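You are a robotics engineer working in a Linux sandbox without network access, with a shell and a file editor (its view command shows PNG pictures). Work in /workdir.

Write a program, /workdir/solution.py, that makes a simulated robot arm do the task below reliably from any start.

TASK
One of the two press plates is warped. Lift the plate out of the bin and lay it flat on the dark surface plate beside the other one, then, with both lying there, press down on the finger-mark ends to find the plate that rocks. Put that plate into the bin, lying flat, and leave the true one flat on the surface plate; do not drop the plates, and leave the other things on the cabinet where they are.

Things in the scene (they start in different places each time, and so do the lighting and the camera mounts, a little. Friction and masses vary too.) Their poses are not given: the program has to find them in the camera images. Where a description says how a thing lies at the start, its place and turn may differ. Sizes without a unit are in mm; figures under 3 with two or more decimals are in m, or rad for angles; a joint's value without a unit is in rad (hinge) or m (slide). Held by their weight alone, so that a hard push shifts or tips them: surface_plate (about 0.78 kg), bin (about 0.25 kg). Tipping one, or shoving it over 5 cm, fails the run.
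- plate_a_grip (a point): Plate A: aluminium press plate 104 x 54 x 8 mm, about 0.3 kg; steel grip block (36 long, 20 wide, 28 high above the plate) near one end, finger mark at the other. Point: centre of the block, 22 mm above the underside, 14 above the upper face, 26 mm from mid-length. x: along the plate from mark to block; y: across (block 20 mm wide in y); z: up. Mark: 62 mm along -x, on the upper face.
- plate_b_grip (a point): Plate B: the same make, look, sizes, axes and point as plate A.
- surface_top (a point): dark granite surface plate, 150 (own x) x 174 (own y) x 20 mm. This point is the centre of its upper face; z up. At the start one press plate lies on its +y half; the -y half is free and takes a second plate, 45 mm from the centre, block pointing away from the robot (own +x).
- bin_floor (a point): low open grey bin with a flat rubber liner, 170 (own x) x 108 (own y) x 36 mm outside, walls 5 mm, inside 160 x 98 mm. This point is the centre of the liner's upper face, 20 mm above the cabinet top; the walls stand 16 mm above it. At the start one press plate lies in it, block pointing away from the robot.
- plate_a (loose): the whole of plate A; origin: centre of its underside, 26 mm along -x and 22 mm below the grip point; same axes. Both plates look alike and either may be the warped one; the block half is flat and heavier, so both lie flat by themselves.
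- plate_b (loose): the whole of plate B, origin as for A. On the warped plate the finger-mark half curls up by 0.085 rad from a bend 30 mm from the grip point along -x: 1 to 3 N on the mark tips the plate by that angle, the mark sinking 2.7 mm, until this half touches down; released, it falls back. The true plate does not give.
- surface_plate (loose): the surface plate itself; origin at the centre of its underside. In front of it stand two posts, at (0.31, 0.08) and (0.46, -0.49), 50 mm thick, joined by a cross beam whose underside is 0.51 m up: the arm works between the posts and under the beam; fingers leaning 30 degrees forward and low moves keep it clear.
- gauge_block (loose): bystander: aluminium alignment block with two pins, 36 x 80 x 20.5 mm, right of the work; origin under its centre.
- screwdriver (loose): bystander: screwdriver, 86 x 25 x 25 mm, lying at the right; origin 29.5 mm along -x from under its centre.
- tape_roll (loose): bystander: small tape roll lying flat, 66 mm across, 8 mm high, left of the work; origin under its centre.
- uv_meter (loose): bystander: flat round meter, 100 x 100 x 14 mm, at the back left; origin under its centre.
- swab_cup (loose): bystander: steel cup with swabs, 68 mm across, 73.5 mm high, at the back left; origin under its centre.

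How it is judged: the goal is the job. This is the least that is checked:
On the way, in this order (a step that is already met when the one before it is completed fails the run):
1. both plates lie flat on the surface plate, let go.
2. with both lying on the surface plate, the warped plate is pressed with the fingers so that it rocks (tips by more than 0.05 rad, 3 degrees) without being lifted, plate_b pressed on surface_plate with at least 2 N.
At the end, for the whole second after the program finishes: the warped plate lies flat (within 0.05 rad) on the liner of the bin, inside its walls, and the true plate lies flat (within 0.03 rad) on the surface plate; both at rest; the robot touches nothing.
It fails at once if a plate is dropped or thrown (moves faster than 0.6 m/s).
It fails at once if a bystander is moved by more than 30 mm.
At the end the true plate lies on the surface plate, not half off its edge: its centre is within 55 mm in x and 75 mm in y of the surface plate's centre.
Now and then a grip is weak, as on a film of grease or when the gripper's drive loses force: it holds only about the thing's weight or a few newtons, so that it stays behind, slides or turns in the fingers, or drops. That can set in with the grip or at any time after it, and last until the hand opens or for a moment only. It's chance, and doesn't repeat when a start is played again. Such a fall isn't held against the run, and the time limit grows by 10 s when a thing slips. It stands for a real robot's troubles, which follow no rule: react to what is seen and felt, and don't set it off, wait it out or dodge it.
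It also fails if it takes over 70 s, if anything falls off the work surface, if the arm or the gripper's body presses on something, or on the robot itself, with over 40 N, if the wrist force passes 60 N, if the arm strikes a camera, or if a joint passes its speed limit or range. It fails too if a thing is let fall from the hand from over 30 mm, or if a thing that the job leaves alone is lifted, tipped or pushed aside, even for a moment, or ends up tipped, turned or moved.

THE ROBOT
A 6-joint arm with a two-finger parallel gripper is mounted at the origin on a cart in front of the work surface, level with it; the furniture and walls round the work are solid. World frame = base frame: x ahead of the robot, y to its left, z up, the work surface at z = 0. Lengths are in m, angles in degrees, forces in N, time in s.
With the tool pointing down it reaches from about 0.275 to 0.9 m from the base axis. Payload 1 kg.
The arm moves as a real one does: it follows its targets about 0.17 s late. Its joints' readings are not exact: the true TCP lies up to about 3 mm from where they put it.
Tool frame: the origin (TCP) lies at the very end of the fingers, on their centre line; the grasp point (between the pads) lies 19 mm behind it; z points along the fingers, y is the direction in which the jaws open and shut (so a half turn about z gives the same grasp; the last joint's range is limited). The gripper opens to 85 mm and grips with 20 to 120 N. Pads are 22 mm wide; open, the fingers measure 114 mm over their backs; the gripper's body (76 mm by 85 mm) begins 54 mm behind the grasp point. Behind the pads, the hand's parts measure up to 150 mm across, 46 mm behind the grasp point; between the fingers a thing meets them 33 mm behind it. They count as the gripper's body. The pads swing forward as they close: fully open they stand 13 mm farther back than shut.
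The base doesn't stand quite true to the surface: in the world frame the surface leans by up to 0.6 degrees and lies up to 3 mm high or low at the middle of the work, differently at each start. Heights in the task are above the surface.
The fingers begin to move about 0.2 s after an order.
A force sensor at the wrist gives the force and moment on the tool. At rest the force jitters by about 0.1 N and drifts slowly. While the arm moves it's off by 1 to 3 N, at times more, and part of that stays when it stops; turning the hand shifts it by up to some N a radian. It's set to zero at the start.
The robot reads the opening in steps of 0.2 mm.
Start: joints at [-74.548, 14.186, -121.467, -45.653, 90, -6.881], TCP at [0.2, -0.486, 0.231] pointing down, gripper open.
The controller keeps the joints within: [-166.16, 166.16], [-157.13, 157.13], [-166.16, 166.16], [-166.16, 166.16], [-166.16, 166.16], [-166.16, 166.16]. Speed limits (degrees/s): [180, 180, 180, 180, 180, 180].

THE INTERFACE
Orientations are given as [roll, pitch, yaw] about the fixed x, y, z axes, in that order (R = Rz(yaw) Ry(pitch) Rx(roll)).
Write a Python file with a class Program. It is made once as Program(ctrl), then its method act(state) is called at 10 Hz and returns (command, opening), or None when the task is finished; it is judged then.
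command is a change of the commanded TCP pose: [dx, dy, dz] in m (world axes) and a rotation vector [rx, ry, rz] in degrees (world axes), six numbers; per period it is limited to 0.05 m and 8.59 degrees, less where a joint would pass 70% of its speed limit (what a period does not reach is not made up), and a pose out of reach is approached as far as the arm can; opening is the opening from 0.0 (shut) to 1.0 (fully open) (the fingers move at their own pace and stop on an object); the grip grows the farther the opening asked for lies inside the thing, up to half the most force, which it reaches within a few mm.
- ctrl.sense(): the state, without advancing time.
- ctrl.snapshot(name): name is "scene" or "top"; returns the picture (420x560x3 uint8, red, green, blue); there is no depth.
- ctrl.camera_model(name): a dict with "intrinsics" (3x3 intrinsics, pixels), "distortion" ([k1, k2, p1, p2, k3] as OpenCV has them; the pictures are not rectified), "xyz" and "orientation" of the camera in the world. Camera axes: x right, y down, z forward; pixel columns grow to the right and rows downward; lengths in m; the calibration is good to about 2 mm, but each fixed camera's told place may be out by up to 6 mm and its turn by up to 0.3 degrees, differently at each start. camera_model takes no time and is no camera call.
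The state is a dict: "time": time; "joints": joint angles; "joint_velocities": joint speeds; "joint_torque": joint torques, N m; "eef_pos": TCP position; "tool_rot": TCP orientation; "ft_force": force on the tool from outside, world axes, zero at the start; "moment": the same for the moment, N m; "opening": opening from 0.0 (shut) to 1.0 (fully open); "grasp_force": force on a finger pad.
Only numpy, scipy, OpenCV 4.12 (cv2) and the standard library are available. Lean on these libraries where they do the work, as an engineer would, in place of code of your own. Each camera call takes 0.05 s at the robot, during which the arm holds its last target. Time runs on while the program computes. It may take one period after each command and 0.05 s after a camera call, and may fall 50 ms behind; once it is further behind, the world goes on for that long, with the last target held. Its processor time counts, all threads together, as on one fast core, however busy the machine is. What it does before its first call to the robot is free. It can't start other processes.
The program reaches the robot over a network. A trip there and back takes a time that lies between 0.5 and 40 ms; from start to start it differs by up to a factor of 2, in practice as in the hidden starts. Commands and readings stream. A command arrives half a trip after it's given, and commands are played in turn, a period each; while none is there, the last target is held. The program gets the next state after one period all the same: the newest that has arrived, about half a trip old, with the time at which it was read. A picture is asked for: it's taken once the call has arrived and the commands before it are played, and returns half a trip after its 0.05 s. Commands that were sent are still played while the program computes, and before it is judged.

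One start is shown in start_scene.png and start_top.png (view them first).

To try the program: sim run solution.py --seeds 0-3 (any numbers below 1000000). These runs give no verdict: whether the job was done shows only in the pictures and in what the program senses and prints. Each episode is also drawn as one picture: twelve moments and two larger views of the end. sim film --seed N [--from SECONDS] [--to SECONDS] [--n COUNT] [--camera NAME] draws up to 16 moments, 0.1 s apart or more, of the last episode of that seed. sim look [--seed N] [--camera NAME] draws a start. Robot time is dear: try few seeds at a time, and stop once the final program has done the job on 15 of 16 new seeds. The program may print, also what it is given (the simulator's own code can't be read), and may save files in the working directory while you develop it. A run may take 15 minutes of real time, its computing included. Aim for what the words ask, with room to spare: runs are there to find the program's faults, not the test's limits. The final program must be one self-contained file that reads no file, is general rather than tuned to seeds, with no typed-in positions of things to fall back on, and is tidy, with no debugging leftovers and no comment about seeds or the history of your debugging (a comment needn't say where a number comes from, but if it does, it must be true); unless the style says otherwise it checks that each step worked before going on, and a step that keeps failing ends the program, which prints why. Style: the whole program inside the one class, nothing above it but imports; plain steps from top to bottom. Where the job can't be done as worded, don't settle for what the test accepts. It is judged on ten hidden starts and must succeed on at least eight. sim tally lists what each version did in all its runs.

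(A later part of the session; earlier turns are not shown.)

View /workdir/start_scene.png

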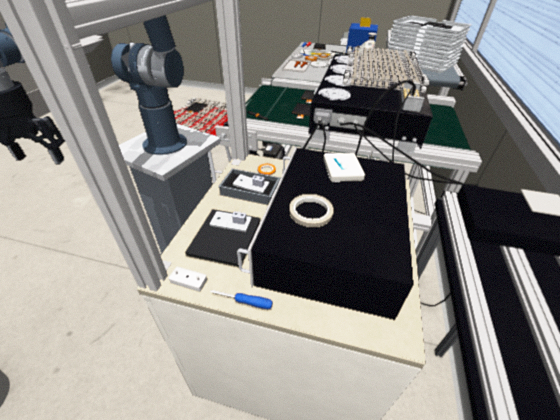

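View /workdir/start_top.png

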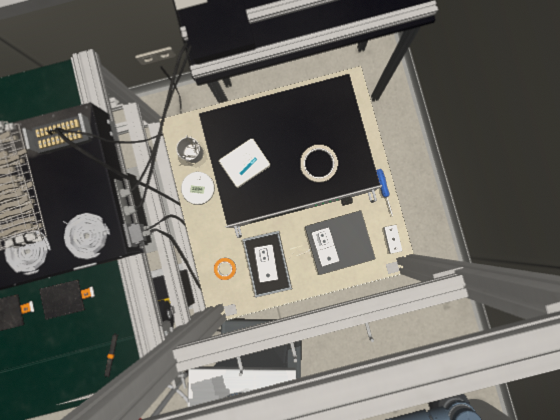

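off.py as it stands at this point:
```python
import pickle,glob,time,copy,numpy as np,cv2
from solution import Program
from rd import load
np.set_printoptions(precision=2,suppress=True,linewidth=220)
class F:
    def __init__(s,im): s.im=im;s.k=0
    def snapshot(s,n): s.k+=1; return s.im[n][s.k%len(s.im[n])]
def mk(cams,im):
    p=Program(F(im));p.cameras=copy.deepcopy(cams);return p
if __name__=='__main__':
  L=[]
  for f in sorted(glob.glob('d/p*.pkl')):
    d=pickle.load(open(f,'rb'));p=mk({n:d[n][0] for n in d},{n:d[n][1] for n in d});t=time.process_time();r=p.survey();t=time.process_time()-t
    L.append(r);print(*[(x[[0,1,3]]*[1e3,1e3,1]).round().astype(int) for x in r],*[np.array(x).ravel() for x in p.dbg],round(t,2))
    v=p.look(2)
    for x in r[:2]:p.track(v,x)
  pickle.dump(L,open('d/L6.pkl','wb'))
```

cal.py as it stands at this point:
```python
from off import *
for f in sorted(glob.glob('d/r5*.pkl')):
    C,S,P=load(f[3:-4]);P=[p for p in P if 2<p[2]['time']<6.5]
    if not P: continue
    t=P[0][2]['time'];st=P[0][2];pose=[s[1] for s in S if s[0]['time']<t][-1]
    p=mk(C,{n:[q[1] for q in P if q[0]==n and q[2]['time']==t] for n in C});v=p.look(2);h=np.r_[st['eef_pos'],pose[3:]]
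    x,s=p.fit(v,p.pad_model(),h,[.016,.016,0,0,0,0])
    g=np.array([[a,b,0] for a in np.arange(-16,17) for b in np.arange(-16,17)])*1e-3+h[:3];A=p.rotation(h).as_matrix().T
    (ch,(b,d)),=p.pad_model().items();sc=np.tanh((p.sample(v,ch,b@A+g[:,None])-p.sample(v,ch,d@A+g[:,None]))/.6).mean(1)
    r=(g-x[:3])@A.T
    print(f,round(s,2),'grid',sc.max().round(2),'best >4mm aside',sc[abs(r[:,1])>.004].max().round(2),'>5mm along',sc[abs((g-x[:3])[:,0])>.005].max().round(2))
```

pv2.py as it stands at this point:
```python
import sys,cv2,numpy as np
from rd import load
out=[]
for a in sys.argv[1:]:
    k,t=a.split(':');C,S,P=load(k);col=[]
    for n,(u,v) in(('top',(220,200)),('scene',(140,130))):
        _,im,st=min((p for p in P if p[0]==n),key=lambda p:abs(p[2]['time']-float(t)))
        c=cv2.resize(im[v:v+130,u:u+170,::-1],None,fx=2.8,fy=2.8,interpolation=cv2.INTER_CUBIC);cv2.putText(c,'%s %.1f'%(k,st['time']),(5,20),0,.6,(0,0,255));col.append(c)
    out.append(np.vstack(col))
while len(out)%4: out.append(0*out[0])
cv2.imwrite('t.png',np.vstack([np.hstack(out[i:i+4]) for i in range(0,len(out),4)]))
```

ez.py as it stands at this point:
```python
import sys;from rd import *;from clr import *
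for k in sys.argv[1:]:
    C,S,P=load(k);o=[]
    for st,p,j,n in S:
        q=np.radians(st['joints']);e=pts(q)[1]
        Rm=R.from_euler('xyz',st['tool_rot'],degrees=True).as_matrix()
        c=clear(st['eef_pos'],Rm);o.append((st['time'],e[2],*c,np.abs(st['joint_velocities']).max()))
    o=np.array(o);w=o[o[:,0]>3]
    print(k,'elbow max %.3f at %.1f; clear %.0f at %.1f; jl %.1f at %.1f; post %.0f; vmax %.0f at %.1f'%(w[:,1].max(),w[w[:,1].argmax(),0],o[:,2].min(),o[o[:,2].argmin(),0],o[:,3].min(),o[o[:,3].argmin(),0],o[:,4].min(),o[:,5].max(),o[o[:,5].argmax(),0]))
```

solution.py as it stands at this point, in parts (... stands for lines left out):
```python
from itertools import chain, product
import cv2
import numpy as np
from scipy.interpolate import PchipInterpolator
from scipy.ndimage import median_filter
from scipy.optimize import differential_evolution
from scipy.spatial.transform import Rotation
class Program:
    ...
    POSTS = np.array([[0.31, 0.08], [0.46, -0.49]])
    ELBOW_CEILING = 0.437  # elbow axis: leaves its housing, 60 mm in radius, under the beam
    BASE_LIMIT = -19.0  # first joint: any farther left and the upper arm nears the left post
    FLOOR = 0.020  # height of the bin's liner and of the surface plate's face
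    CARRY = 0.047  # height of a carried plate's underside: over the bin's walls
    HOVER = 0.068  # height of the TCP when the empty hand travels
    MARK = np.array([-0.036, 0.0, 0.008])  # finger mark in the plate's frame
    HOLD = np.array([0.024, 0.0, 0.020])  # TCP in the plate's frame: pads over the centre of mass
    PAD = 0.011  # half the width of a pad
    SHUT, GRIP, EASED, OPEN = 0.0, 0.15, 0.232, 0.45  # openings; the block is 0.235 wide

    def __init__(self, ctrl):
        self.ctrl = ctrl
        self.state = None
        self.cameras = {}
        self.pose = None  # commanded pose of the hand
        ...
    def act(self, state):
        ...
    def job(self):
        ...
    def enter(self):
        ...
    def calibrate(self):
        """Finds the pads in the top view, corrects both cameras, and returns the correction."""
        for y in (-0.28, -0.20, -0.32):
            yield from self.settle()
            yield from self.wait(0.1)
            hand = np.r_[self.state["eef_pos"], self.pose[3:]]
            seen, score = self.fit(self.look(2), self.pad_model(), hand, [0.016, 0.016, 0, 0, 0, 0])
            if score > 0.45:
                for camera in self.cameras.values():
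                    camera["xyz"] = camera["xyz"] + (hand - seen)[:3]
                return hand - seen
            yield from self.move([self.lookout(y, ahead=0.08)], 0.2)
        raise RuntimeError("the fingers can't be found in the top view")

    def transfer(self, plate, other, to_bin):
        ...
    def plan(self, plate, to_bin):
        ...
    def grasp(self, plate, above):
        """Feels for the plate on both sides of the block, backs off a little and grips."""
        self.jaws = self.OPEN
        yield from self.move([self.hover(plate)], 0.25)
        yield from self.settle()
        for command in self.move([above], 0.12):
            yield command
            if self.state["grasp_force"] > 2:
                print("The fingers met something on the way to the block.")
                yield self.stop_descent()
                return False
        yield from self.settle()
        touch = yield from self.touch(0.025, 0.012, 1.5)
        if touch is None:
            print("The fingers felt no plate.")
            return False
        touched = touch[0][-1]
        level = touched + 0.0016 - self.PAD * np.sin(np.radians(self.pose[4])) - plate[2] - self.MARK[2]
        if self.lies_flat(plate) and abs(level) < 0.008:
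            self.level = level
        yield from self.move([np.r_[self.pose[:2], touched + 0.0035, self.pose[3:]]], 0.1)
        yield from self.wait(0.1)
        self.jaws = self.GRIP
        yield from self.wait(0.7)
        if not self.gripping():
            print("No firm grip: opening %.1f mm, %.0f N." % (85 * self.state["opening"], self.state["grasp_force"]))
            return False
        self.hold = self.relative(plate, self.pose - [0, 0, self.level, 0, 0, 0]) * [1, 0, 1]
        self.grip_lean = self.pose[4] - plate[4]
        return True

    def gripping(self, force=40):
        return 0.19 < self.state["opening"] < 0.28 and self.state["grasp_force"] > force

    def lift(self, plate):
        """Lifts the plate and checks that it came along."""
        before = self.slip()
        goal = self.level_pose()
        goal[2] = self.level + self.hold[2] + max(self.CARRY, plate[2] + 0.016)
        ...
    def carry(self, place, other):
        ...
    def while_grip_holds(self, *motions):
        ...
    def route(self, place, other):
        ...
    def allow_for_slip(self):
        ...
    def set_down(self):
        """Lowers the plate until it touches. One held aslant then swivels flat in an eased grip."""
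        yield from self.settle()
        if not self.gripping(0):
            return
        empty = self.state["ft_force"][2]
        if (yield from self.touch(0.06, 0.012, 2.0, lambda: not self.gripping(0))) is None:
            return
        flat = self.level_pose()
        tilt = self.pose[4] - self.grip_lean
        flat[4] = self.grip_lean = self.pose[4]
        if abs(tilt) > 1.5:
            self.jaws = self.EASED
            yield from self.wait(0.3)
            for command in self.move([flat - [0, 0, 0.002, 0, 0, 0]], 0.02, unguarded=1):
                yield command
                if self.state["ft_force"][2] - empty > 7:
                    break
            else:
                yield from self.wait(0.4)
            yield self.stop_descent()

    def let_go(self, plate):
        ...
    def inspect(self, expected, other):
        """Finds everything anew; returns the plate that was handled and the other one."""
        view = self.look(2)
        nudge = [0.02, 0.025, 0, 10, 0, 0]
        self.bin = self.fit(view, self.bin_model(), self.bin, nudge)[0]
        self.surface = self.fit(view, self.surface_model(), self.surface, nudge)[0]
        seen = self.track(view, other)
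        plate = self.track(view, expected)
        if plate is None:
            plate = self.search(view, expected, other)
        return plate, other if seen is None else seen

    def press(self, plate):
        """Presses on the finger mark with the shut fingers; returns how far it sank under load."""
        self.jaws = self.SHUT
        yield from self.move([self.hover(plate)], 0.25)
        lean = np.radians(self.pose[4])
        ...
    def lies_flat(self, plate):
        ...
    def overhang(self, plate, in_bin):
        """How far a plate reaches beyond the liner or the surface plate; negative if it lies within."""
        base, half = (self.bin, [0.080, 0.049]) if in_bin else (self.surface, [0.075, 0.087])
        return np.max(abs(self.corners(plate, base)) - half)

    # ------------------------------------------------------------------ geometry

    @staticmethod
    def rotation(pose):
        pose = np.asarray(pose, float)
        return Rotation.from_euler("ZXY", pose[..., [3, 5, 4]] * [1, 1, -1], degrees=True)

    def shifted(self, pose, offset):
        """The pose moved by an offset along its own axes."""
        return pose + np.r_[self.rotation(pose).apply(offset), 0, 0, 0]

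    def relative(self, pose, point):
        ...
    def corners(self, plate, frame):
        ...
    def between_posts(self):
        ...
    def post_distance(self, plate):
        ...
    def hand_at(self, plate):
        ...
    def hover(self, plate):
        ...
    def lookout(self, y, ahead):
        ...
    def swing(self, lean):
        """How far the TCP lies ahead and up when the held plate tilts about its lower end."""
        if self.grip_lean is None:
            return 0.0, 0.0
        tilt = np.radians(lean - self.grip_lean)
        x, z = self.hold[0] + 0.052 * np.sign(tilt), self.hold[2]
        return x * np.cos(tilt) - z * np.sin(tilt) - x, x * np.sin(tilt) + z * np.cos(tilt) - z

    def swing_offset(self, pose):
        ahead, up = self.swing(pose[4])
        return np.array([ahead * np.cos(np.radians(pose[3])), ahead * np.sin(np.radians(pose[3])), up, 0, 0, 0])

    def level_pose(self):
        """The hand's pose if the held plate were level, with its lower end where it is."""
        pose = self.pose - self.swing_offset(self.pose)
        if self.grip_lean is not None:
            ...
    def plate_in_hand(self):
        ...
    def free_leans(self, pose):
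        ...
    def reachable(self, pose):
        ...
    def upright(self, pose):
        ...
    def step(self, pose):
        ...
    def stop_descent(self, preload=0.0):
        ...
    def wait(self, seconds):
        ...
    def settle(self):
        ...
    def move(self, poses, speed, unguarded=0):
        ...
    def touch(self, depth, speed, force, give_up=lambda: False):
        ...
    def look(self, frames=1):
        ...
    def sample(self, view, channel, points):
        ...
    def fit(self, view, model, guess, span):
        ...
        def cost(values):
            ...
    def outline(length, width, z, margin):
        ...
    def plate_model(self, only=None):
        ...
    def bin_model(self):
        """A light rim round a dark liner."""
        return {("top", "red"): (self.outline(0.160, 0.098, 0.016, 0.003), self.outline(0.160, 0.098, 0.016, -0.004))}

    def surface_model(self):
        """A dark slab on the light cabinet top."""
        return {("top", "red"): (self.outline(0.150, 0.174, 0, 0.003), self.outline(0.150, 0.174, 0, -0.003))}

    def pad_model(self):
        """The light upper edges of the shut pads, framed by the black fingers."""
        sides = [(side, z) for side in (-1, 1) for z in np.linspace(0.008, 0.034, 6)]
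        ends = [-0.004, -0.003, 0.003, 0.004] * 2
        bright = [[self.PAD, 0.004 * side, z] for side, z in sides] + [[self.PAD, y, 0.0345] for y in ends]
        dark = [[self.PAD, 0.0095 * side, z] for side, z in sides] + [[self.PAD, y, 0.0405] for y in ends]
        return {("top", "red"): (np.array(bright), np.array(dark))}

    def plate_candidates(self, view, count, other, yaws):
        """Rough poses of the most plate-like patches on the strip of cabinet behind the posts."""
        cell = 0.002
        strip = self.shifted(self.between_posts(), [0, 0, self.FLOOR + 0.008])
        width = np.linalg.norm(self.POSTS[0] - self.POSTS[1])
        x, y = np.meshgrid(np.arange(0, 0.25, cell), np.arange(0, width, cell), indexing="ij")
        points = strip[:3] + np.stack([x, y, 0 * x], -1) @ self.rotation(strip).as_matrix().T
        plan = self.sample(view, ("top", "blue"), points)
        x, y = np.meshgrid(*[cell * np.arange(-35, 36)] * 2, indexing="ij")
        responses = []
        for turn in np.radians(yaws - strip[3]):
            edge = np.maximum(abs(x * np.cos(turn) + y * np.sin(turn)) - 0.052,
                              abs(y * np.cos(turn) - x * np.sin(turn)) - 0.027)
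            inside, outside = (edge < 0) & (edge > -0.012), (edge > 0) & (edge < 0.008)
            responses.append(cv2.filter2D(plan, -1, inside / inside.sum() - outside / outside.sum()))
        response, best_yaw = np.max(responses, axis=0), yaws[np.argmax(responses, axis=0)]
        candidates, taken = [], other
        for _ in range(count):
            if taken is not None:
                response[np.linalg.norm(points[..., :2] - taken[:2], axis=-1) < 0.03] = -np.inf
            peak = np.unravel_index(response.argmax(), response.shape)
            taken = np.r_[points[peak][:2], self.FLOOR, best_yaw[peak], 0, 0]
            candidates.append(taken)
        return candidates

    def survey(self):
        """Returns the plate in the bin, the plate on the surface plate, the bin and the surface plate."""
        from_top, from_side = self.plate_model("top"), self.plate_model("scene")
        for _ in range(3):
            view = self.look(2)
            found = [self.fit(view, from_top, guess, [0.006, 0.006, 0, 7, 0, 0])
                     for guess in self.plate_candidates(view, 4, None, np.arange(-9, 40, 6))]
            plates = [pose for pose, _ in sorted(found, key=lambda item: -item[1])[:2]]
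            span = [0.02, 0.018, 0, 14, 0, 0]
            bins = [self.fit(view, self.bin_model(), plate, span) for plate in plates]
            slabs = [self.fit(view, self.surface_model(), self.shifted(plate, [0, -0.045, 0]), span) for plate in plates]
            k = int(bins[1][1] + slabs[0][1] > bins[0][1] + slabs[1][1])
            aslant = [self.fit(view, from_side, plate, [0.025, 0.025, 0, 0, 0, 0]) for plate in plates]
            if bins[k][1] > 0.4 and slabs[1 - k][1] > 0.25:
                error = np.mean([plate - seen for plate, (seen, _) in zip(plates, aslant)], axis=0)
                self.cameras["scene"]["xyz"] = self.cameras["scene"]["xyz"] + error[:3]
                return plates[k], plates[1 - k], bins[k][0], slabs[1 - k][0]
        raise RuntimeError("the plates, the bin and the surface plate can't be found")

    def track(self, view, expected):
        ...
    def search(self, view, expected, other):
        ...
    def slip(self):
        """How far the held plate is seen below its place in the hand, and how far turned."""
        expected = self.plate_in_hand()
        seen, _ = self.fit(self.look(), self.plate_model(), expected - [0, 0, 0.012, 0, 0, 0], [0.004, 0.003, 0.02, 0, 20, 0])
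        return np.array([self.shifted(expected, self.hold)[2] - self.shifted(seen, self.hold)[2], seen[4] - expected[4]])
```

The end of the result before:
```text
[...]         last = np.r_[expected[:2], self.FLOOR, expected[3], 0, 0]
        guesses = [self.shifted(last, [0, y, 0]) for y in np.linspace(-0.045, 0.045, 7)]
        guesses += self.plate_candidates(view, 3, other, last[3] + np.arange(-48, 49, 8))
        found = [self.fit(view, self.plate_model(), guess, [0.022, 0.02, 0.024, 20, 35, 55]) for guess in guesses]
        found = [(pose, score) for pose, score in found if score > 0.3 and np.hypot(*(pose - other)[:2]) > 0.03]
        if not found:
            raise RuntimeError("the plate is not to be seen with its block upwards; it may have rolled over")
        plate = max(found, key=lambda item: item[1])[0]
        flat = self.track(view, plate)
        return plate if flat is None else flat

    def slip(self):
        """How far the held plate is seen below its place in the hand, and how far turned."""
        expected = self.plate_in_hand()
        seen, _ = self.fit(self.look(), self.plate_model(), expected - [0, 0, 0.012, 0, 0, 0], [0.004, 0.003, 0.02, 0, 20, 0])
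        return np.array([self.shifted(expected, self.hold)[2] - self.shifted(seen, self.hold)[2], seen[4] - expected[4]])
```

```bash
cd /workdir; cat > cal.py <<'E'
from off import *
T=[]
for f in sorted(glob.glob('d/r5*.pkl')):
    C,S,P0=load(f[3:-4]);P=[p for p in P0 if 2<p[2]['time']<6.5]
    t=P[0][2]['time'];st=P[0][2];pose=[s[1] for s in S if s[0]['time']<t][-1]
    p=mk(C,{n:[q[1] for q in P0 if q[0]==n and q[2]['time']<1] for n in C});p.survey()
    p.ctrl=F({n:[q[1] for q in P if q[0]==n and q[2]['time']==t] for n in C});v=p.look(2);h=np.r_[st['eef_pos'],pose[3:]]
    (b,d),=list(p.pad_model().values())[:1]
    x,s=p.fit(v,{('top','red'):(b,d)},h,[.016,.016,0,0,0,0])
    g=np.array([[a,b,0] for a in np.arange(-16,17) for b in np.arange(-16,17)])*1e-3+h[:3];A=p.rotation(h).as_matrix().T
    sc=lambda ch:np.tanh((p.sample(v,ch,b@A+g[:,None])-p.sample(v,ch,d@A+g[:,None]))/.6).mean(1)
    far=np.linalg.norm(g-x[:3],axis=1)>.008;o=[]
    for z in(sc(('top','red')),sc(('top','blue')),sc(('scene','blue')),(sc(('top','blue'))+sc(('scene','blue')))/2):
        o.append('%.2f/%.2f %s'%(z[~far].max(),z[far].max(),((g[z.argmax()]-x[:3])[:2]*1e3).round().astype(int)))
    print(f[3:-4],' | '.join(o))
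E
python3 cal.py
```

```text
522077 0.71/0.34 [0 0] | 0.69/0.31 [0 0] | 0.46/0.46 [ 7 -5] | 0.48/0.23 [1 0]
522273 0.73/0.50 [-1  0] | 0.70/0.49 [0 0] | 0.66/0.53 [-2  2] | 0.67/0.32 [0 1]
526913 0.72/0.27 [1 0] | 0.69/0.28 [1 0] | 0.68/0.65 [ 5 -3] | 0.65/0.29 [ 2 -1]
530342 0.70/0.37 [0 0] | 0.68/0.30 [0 0] | 0.53/0.50 [ 5 -2] | 0.55/0.28 [1 0]
533595 0.72/0.46 [0 0] | 0.70/0.48 [1 0] | 0.68/0.66 [ 6 -4] | 0.63/0.28 [1 0]
533864 0.70/0.58 [0 0] | 0.68/0.57 [1 0] | 0.68/0.62 [ 4 -1] | 0.65/0.33 [2 0]
537791 0.71/0.57 [0 0] | 0.69/0.57 [1 0] | 0.57/0.46 [2 0] | 0.63/0.35 [1 0]
544374 0.54/0.24 [0 1] | 0.56/0.24 [0 0] | 0.61/0.61 [ 6 -5] | 0.43/0.30 [1 0]
544978 0.74/0.32 [0 0] | 0.72/0.32 [0 0] | 0.62/0.61 [ 5 -5] | 0.58/0.29 [ 1 -1]
548762 0.55/0.30 [-1  0] | 0.56/0.23 [-1  0] | 0.56/0.54 [ 4 -4] | 0.49/0.31 [ 0 -1]
550506 0.73/0.32 [0 0] | 0.72/0.31 [1 0] | 0.53/0.53 [ 6 -6] | 0.53/0.29 [ 1 -1]
558384 0.60/0.26 [0 0] | 0.61/0.27 [0 0] | 0.67/0.66 [ 5 -5] | 0.55/0.33 [0 0]
560243 0.70/0.66 [0 0] | 0.69/0.59 [0 0] | 0.51/0.54 [ 6 -7] | 0.42/0.28 [ 0 -1]
561352 0.76/0.34 [0 0] | 0.73/0.32 [0 0] | 0.62/0.62 [ 5 -5] | 0.56/0.33 [ 1 -1]
```

```bash
cd /workdir; cat > edit3.py <<'E'
s=open('solution.py').read()
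def rep(a,b):
    global s
    assert a in s,a
    s=s.replace(a,b)
rep("""            seen, score = self.fit(self.look(2), self.pad_model(), hand, [0.016, 0.016, 0, 0, 0, 0])
""","""            view = self.look(2)
            rough, _ = self.fit(view, self.pad_model(), hand, [0.016, 0.016, 0, 0, 0, 0])
            seen, score = self.fit(view, self.pad_model("top"), rough, [0.004, 0.004, 0, 0, 0, 0])
""")
rep("if score > 0.45:","if score > 0.42:")
rep('"""Finds the pads in the top view, corrects','"""Finds the pads in the pictures, corrects')
rep("def pad_model(self):","def pad_model(self, only=None):")
rep('''        return {("top", "red"): (np.array(bright), np.array(dark))}''','''        return {(name, "blue"): (np.array(bright), np.array(dark)) for name in self.cameras if only in (None, name)}''')
rep("""        touched = touch[0][-1]
        level = touched + 0.0016 - self.PAD * np.sin(np.radians(self.pose[4])) - plate[2] - self.MARK[2]
""","""        touched = touch[0][-1]
        lean = np.radians(self.pose[4])
        pad_corner = touched + self.PAD_SETBACK * np.cos(lean) - self.PAD * np.sin(lean)
        level = pad_corner - plate[2] - self.MARK[2]
""")
rep("    SHUT, GRIP","    PAD_SETBACK = 0.0025  # how far behind the TCP the pads end when opened for the block\n    SHUT, GRIP")
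rep("    def gripping(self, force=40):\n",'    def gripping(self, force=40):\n        """Whether the block is between the pads, and squeezed with more than the force."""\n')
rep("        empty = self.state","        hanging = self.state");rep("- empty > 7","- hanging > 7")
rep("    def swing_offset(self, pose):\n",'    def swing_offset(self, pose):\n        """The same as a change of pose."""\n')
rep("    def rotation(pose):\n",'    def rotation(pose):\n        """The rotation of a pose, or of an array of poses."""\n')
rep("""        seen, _ = self.fit(self.look(), self.plate_model(), expected - [0, 0, 0.012, 0, 0, 0], [0.004, 0.003, 0.02, 0, 20, 0])
        return np.array([self.shifted(expected, self.hold)[2] - self.shifted(seen, self.hold)[2], seen[4] - expected[4]])""","""        guess = expected - [0, 0, 0.012, 0, 0, 0]
        seen, _ = self.fit(self.look(), self.plate_model(), guess, [0.004, 0.003, 0.02, 0, 20, 0])
        slide = self.shifted(expected, self.hold)[2] - self.shifted(seen, self.hold)[2]
        return np.array([slide, seen[4] - expected[4]])""")
rep("on the strip of cabinet behind the posts","on the strip of cabinet beyond the posts")
rep("""        seen = self.track(view, other)
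        plate = self.track(view, expected)
        if plate is None:
            plate = self.search(view, expected, other)
        return plate, other if seen is None else seen
""","""        plate = self.track(view, expected)
        if plate is None:
            plate = self.search(view, expected, other)
        seen = self.track(view, other)
        if seen is None:
            seen, score = self.fit(view, self.plate_model("top"), other, [0.03, 0.03, 0, 25, 0, 0])
            if score < 0.3:
                raise RuntimeError("the other plate is no longer to be seen on the surface plate")
        return plate, seen
""")
open('solution.py','w').write(s)
E
python3 edit3.py; awk 'length>120{print FILENAME":"FNR": "length}' solution.py
echo "CASES={537791:('other',.025,0),526913:('wall',.05,-.015),561352:('other',-.02,0),550506:('wall',.010,0)}" > cases.py
cat solution.py dbg_tail.py cases.py drop_tail.py > drop.py; sim run drop.py --seeds 0,1,3,5 | grep -v "printed"
```

```text
solution.py:606: 121
seed 0: ran (27.27 s, 0.78 s of it while the program computed)
  peaks (forces smoothed over 0.04 s; joint_speed as a share of its limit): {'wrist_N': 6.47, 'joint_speed': 0.59}
    log 550506
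    The plate is not in its place; taking it again.
    Stopped: test over
seed 1: ran (29.53 s, 0.78 s of it while the program computed)
  peaks (forces smoothed over 0.04 s; joint_speed as a share of its limit): {'wrist_N': 9.52, 'joint_speed': 0.59}
    log 561352
    The plate is not in its place; taking it again.
    Stopped: test over
seed 3: ran (29.65 s, 0.81 s of it while the program computed)
  peaks (forces smoothed over 0.04 s; joint_speed as a share of its limit): {'wrist_N': 7.44, 'joint_speed': 0.59}
    log 537791
    The plate is not in its place; taking it again.
    Stopped: test over
seed 5: ran (33.59 s, 0.81 s of it while the program computed)
  peaks (forces smoothed over 0.04 s; joint_speed as a share of its limit): {'wrist_N': 8.99, 'joint_speed': 0.59}
    log 526913
    The plate is not in its place; taking it again.
    Stopped: test over
seed 0 drawn, picture: /workdir/pics/film_49_0.png
seed 1 drawn, picture: /workdir/pics/film_49_1.png
seed 3 drawn, picture: /workdir/pics/film_49_3.png
seed 5 drawn, picture: /workdir/pics/film_49_5.png
4 run
```

```bash
cd /workdir; python3 pv2.py 550506:14.6 561352:16 537791:16 526913:16.5 550506:30 561352:30 537791:30 526913:34; python3 ez.py 550506 561352 537791 526913; sed -n 606p solution.py
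```

View /workdir/t.png

```text
550506 elbow max 0.437 at 14.7; clear 15 at 21.3; jl 8.7 at 25.6; post 80; vmax 106 at 1.6
561352 elbow max 0.437 at 27.4; clear 20 at 24.3; jl 0.7 at 8.5; post 112; vmax 106 at 1.6
537791 elbow max 0.434 at 27.5; clear 22 at 24.7; jl 0.7 at 8.7; post 104; vmax 106 at 1.6
526913 elbow max 0.437 at 31.4; clear 20 at 12.1; jl 0.6 at 8.7; post 37; vmax 106 at 1.6
            slabs = [self.fit(view, self.surface_model(), self.shifted(plate, [0, -0.045, 0]), span) for plate in plates]
```

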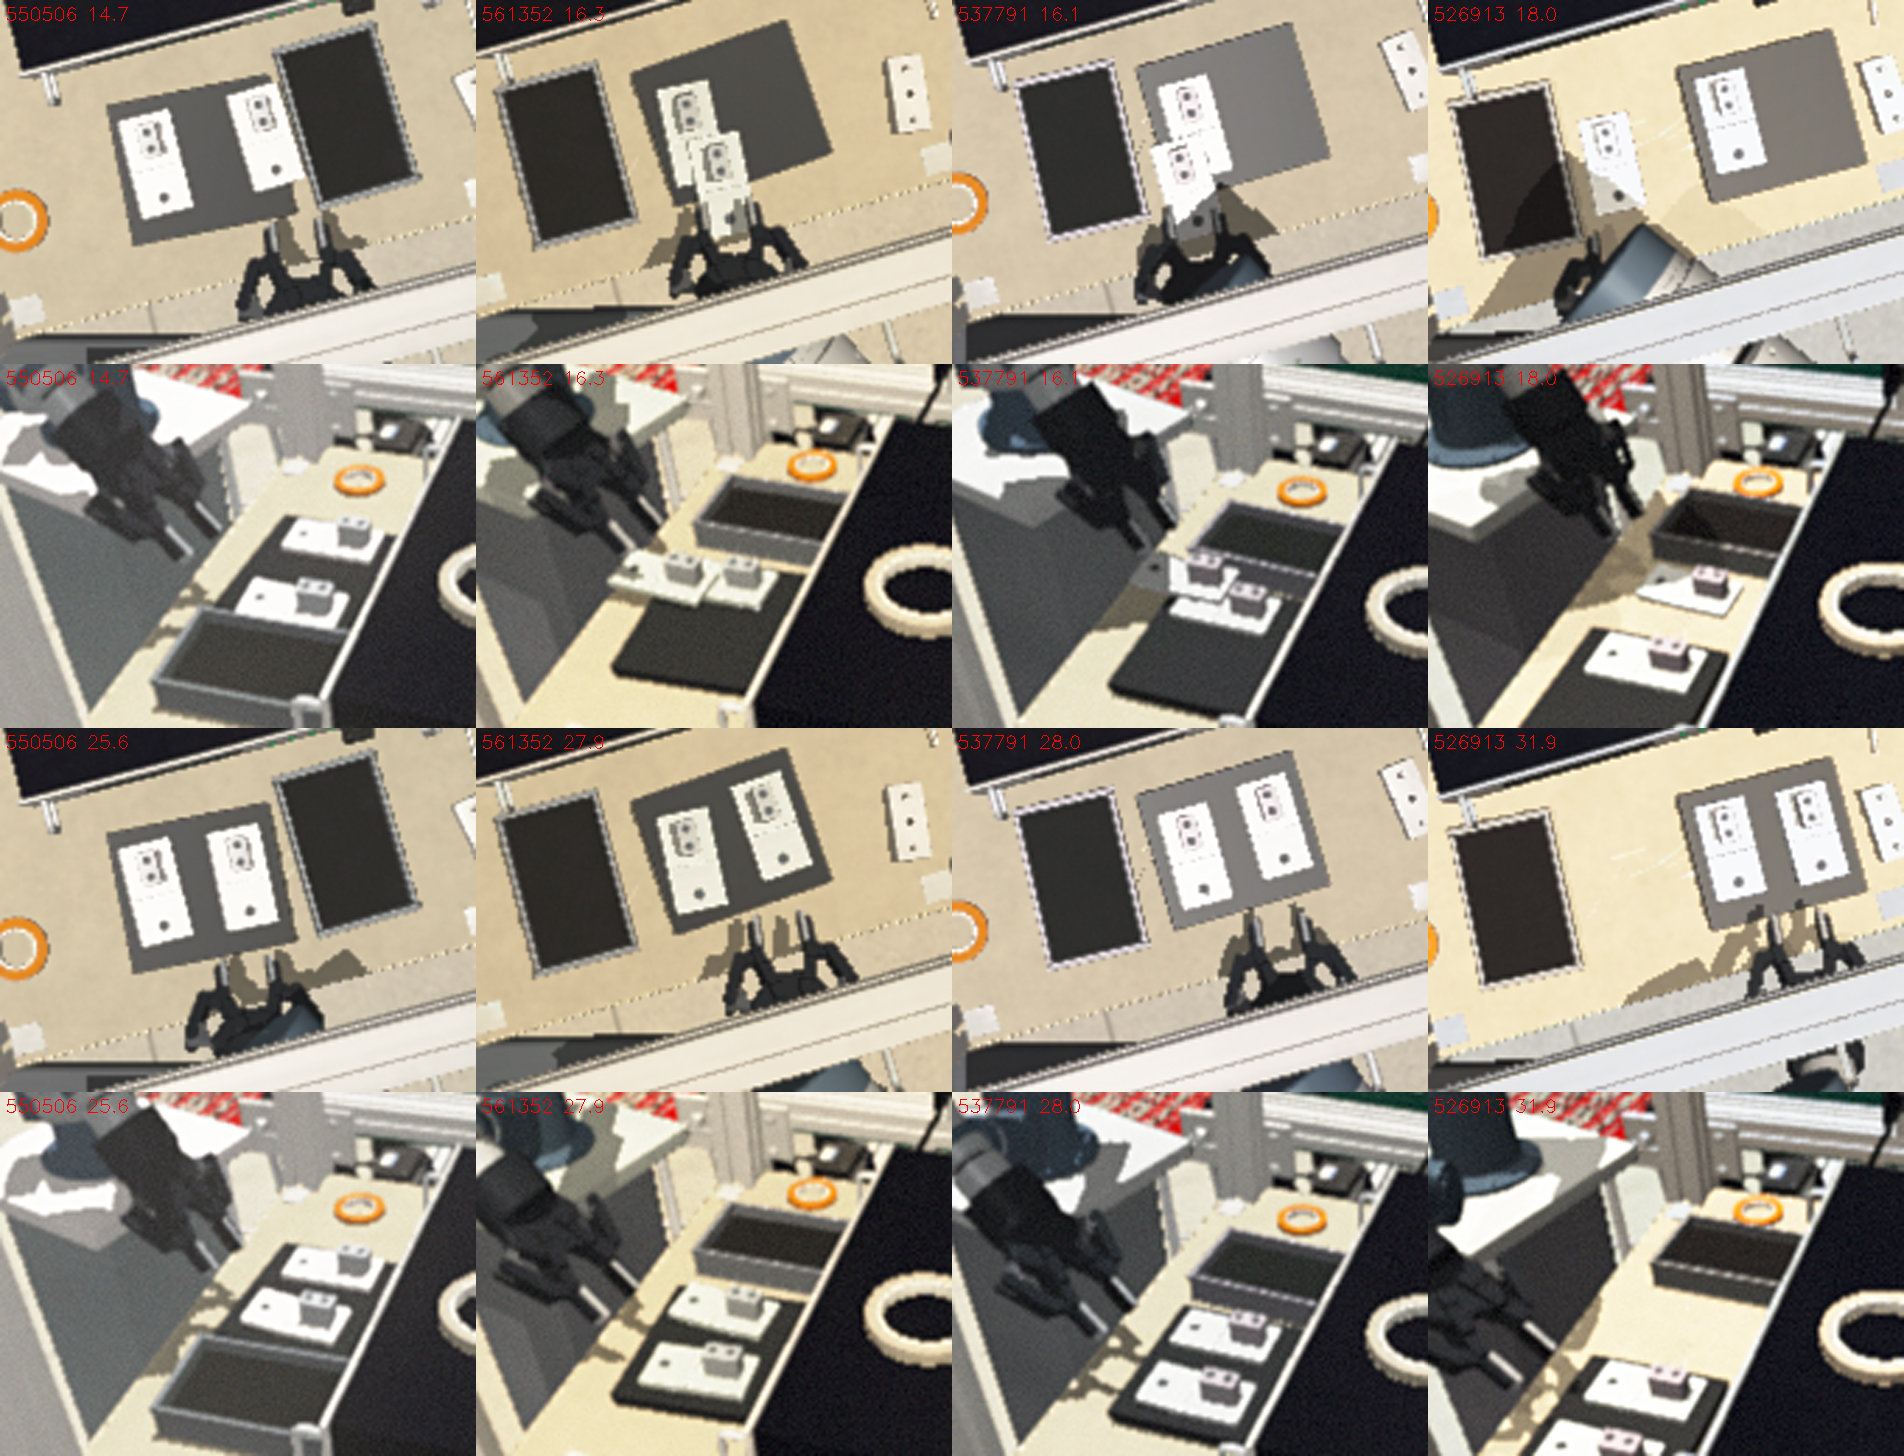

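```bash
cd /workdir; python3 - <<'E'
s=open('solution.py').read()
s=s.replace("self.shifted(plate, [0, -0.045, 0]), span) for plate in plates]","self.shifted(p, [0, -0.045, 0]), span) for p in plates]").replace("self.bin_model(), plate, span) for plate in plates]","self.bin_model(), p, span) for p in plates]")
open('solution.py','w').write(s)
E
sim run solution.py --seeds 100-107 | grep -v printed
```

```text
seed 100: ran (38.69 s, 0.2 s of it while the program computed)
  peaks (forces smoothed over 0.04 s; joint_speed as a share of its limit): {'wrist_N': 8.88, 'joint_speed': 0.59}
    The marks give by 2.6 and 0.2 mm.
    Done: the warped plate is in the bin, the true one on the surface plate.
seed 101: ran (37.97 s, 0.19 s of it while the program computed)
  peaks (forces smoothed over 0.04 s; joint_speed as a share of its limit): {'wrist_N': 8.98, 'joint_speed': 0.59}
    The marks give by 0.2 and 3.0 mm.
    Done: the warped plate is in the bin, the true one on the surface plate.
seed 102: ran (49.38 s, 0.3 s of it while the program computed)
  peaks (forces smoothed over 0.04 s; joint_speed as a share of its limit): {'wrist_N': 7.74, 'joint_speed': 0.59}
    The marks give by 0.2 and 2.6 mm.
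    The plate slipped on lifting.
    The plate is not in its place; taking it again.
    Done: the warped plate is in the bin, the true one on the surface plate.
seed 103: ran (44.03 s, 0.15 s of it while the program computed)
  peaks (forces smoothed over 0.04 s; joint_speed as a share of its limit): {'wrist_N': 7.58, 'joint_speed': 0.59}
    The marks give by 2.9 and 0.1 mm.
    Done: the warped plate is in the bin, the true one on the surface plate.
seed 104: ran (36.4 s, 0.22 s of it while the program computed)
  peaks (forces smoothed over 0.04 s; joint_speed as a share of its limit): {'wrist_N': 7.16, 'joint_speed': 0.59}
    The marks give by 2.8 and 0.1 mm.
    Done: the warped plate is in the bin, the true one on the surface plate.
seed 105: ran (37.58 s, 0.22 s of it while the program computed)
  peaks (forces smoothed over 0.04 s; joint_speed as a share of its limit): {'wrist_N': 8.44, 'joint_speed': 0.59}
    The marks give by 0.1 and 2.5 mm.
    Done: the warped plate is in the bin, the true one on the surface plate.
seed 106: ran (40.7 s, 0.14 s of it while the program computed)
  peaks (forces smoothed over 0.04 s; joint_speed as a share of its limit): {'wrist_N': 8.73, 'joint_speed': 0.59}
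    The marks give by 0.1 and 2.6 mm.
    Done: the warped plate is in the bin, the true one on the surface plate.
seed 107: ran (39.77 s, 0.28 s of it while the program computed)
  peaks (forces smoothed over 0.04 s; joint_speed as a share of its limit): {'wrist_N': 8.04, 'joint_speed': 0.59}
    The marks give by 2.5 and 0.2 mm.
    Done: the warped plate is in the bin, the true one on the surface plate.
seed 100 drawn, picture: /workdir/pics/film_57_100.png
seed 101 drawn, picture: /workdir/pics/film_57_101.png
seed 102 drawn, picture: /workdir/pics/film_57_102.png
seed 103 drawn, picture: /workdir/pics/film_57_103.png
seed 104 drawn, picture: /workdir/pics/film_57_104.png
seed 105 drawn, picture: /workdir/pics/film_57_105.png
seed 106 drawn, picture: /workdir/pics/film_57_106.png
seed 107 drawn, picture: /workdir/pics/film_57_107.png
8 run
```

```bash
cd /workdir; sim run solution.py --seeds 108-115 | grep -v "printed\|drawn"; python3 - <<'E'
import cv2,glob,numpy as np
T=[]
for k in range(100,116):
    a=cv2.imread(glob.glob('pics/film_*_%d.png'%k)[0])
    c=np.hstack([a[870:1020,200:450],a[810:1010,760:950][25:175]]);c=cv2.resize(c,None,fx=1.12,fy=1.12,interpolation=cv2.INTER_CUBIC);cv2.putText(c,str(k),(4,16),0,.55,(0,0,255),2);T.append(c)
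cv2.imwrite('t.png',np.vstack([np.hstack(T[i:i+4]) for i in range(0,16,4)]))
E
sim tally | tail -5
```

View /workdir/t.png

```text
seed 108: ran (38.0 s, 0.14 s of it while the program computed)
  peaks (forces smoothed over 0.04 s; joint_speed as a share of its limit): {'wrist_N': 8.42, 'joint_speed': 0.59}
    The marks give by 2.5 and 0.2 mm.
    Done: the warped plate is in the bin, the true one on the surface plate.
seed 109: ran (47.23 s, 0.26 s of it while the program computed)
  peaks (forces smoothed over 0.04 s; joint_speed as a share of its limit): {'wrist_N': 7.82, 'joint_speed': 0.59}
    The grip changed on the way.
    The marks give by 3.0 and 0.1 mm.
    The plate slipped on lifting.
    The plate is not in its place; taking it again.
    Done: the warped plate is in the bin, the true one on the surface plate.
seed 110: ran (41.12 s, 0.23 s of it while the program computed)
  peaks (forces smoothed over 0.04 s; joint_speed as a share of its limit): {'wrist_N': 7.71, 'joint_speed': 0.59}
    The marks give by 3.0 and 0.1 mm.
    Done: the warped plate is in the bin, the true one on the surface plate.
seed 111: ran (38.52 s, 0.23 s of it while the program computed)
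  peaks (forces smoothed over 0.04 s; joint_speed as a share of its limit): {'wrist_N': 7.63, 'joint_speed': 0.59}
    The marks give by 0.1 and 2.6 mm.
    The grip changed on the way.
    Done: the warped plate is in the bin, the true one on the surface plate.
seed 112: ran (38.68 s, 0.28 s of it while the program computed)
  peaks (forces smoothed over 0.04 s; joint_speed as a share of its limit): {'wrist_N': 7.43, 'joint_speed': 0.59}
    The marks give by 2.4 and 0.1 mm.
    Done: the warped plate is in the bin, the true one on the surface plate.
seed 113: ran (37.32 s, 0.23 s of it while the program computed)
  peaks (forces smoothed over 0.04 s; joint_speed as a share of its limit): {'wrist_N': 8.31, 'joint_speed': 0.59}
    The marks give by 0.2 and 2.3 mm.
    Done: the warped plate is in the bin, the true one on the surface plate.
seed 114: ran (37.13 s, 0.24 s of it while the program computed)
  peaks (forces smoothed over 0.04 s; joint_speed as a share of its limit): {'wrist_N': 7.77, 'joint_speed': 0.59}
    The marks give by 0.2 and 3.0 mm.
    Done: the warped plate is in the bin, the true one on the surface plate.
seed 115: ran (37.75 s, 0.13 s of it while the program computed)
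  peaks (forces smoothed over 0.04 s; joint_speed as a share of its limit): {'wrist_N': 7.84, 'joint_speed': 0.59}
    The marks give by 0.2 and 2.8 mm.
    Done: the warped plate is in the bin, the true one on the surface plate.
8 run
version 8, dbg.py: 8 runs, on seeds 6-13; peak wrist force 9 N, highest fall 0 mm, largest shift of a thing to be left alone 0 mm
version 9, dbg.py: 2 runs, on seeds 11,13; peak wrist force 8 N, highest fall 0 mm, largest shift of a thing to be left alone 0 mm
version 10, drop.py: 4 runs, on seeds 0-1,3,5; peak wrist force 10 N, highest fall 2 mm, largest shift of a thing to be left alone 0 mm
version 11, drop.py: 4 runs, on seeds 0-1,3,5; peak wrist force 10 N, highest fall 2 mm, largest shift of a thing to be left alone 0 mm
version 12, solution.py as it stands: 16 runs, on seeds 100-115; peak wrist force 9 N, highest fall 0 mm, largest shift of a thing to be left alone 0 mm
```

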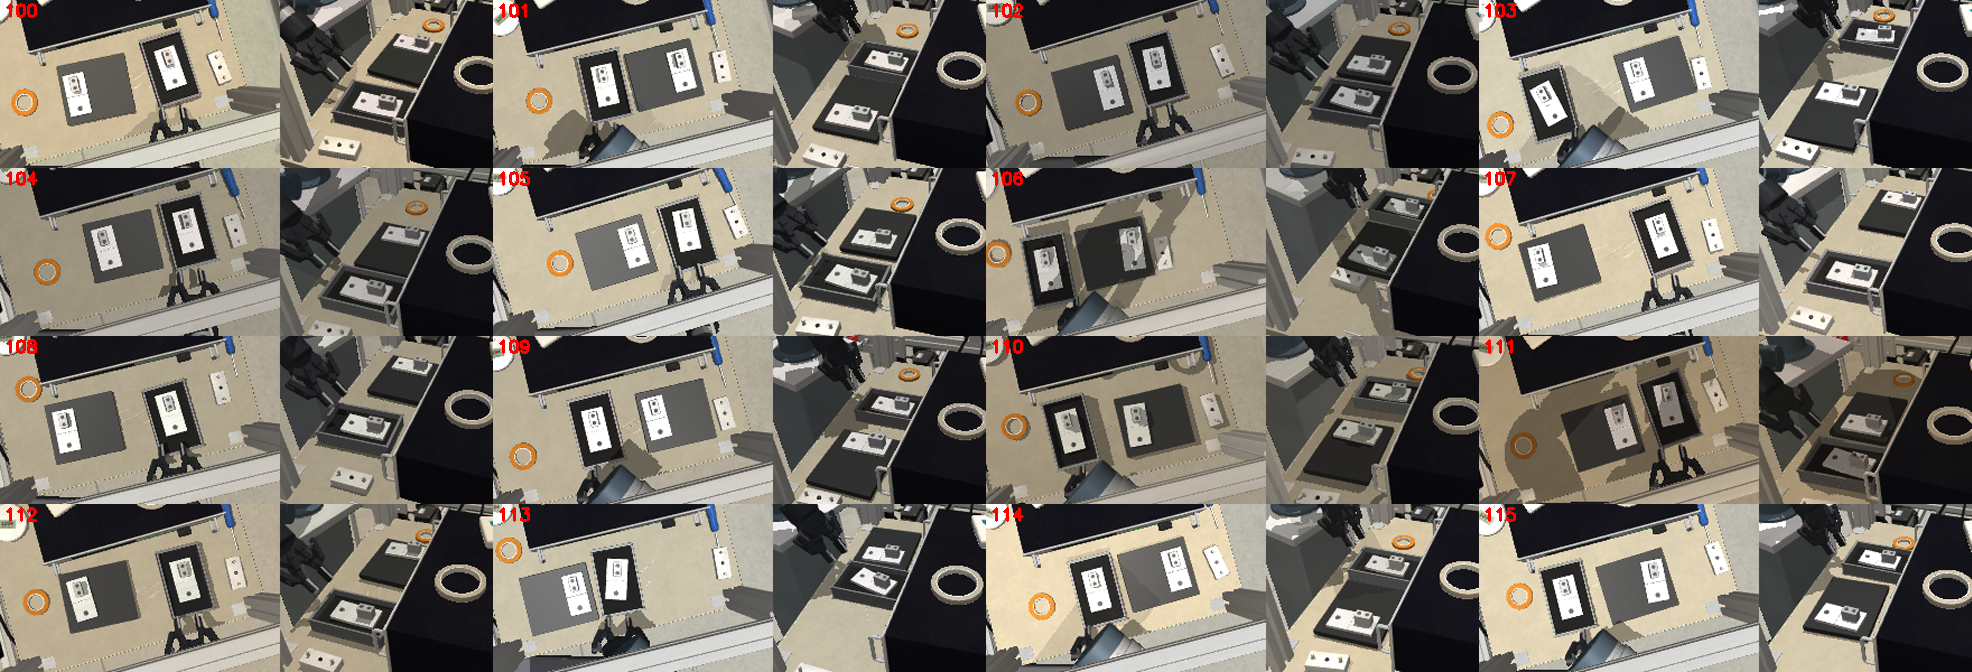

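```bash
cd /workdir; grep -n -i "dbg\|seed\|open(" solution.py; head -12 solution.py; wc -l solution.py; mkdir -p dev; for f in *.py *.sh t.png s.png o_*.png d; do [ "$f" != solution.py ] && mv "$f" dev/; done; rm -rf __pycache__; ls; sim tally | tail -1
```

```text
528:                                      updating="deferred", seed=0)
from itertools import chain, product

import cv2
import numpy as np
from scipy.interpolate import PchipInterpolator
from scipy.ndimage import median_filter
from scipy.optimize import differential_evolution
from scipy.spatial.transform import Rotation


class Program:
    """Finds the warped press plate by pressing on both, and puts it into the bin.
643 solution.py
dev
pics
solution.py
start_scene.png
start_top.png
version 12, solution.py as it stands: 16 runs, on seeds 100-115; peak wrist force 9 N, highest fall 0 mm, largest shift of a thing to be left alone 0 mm
```

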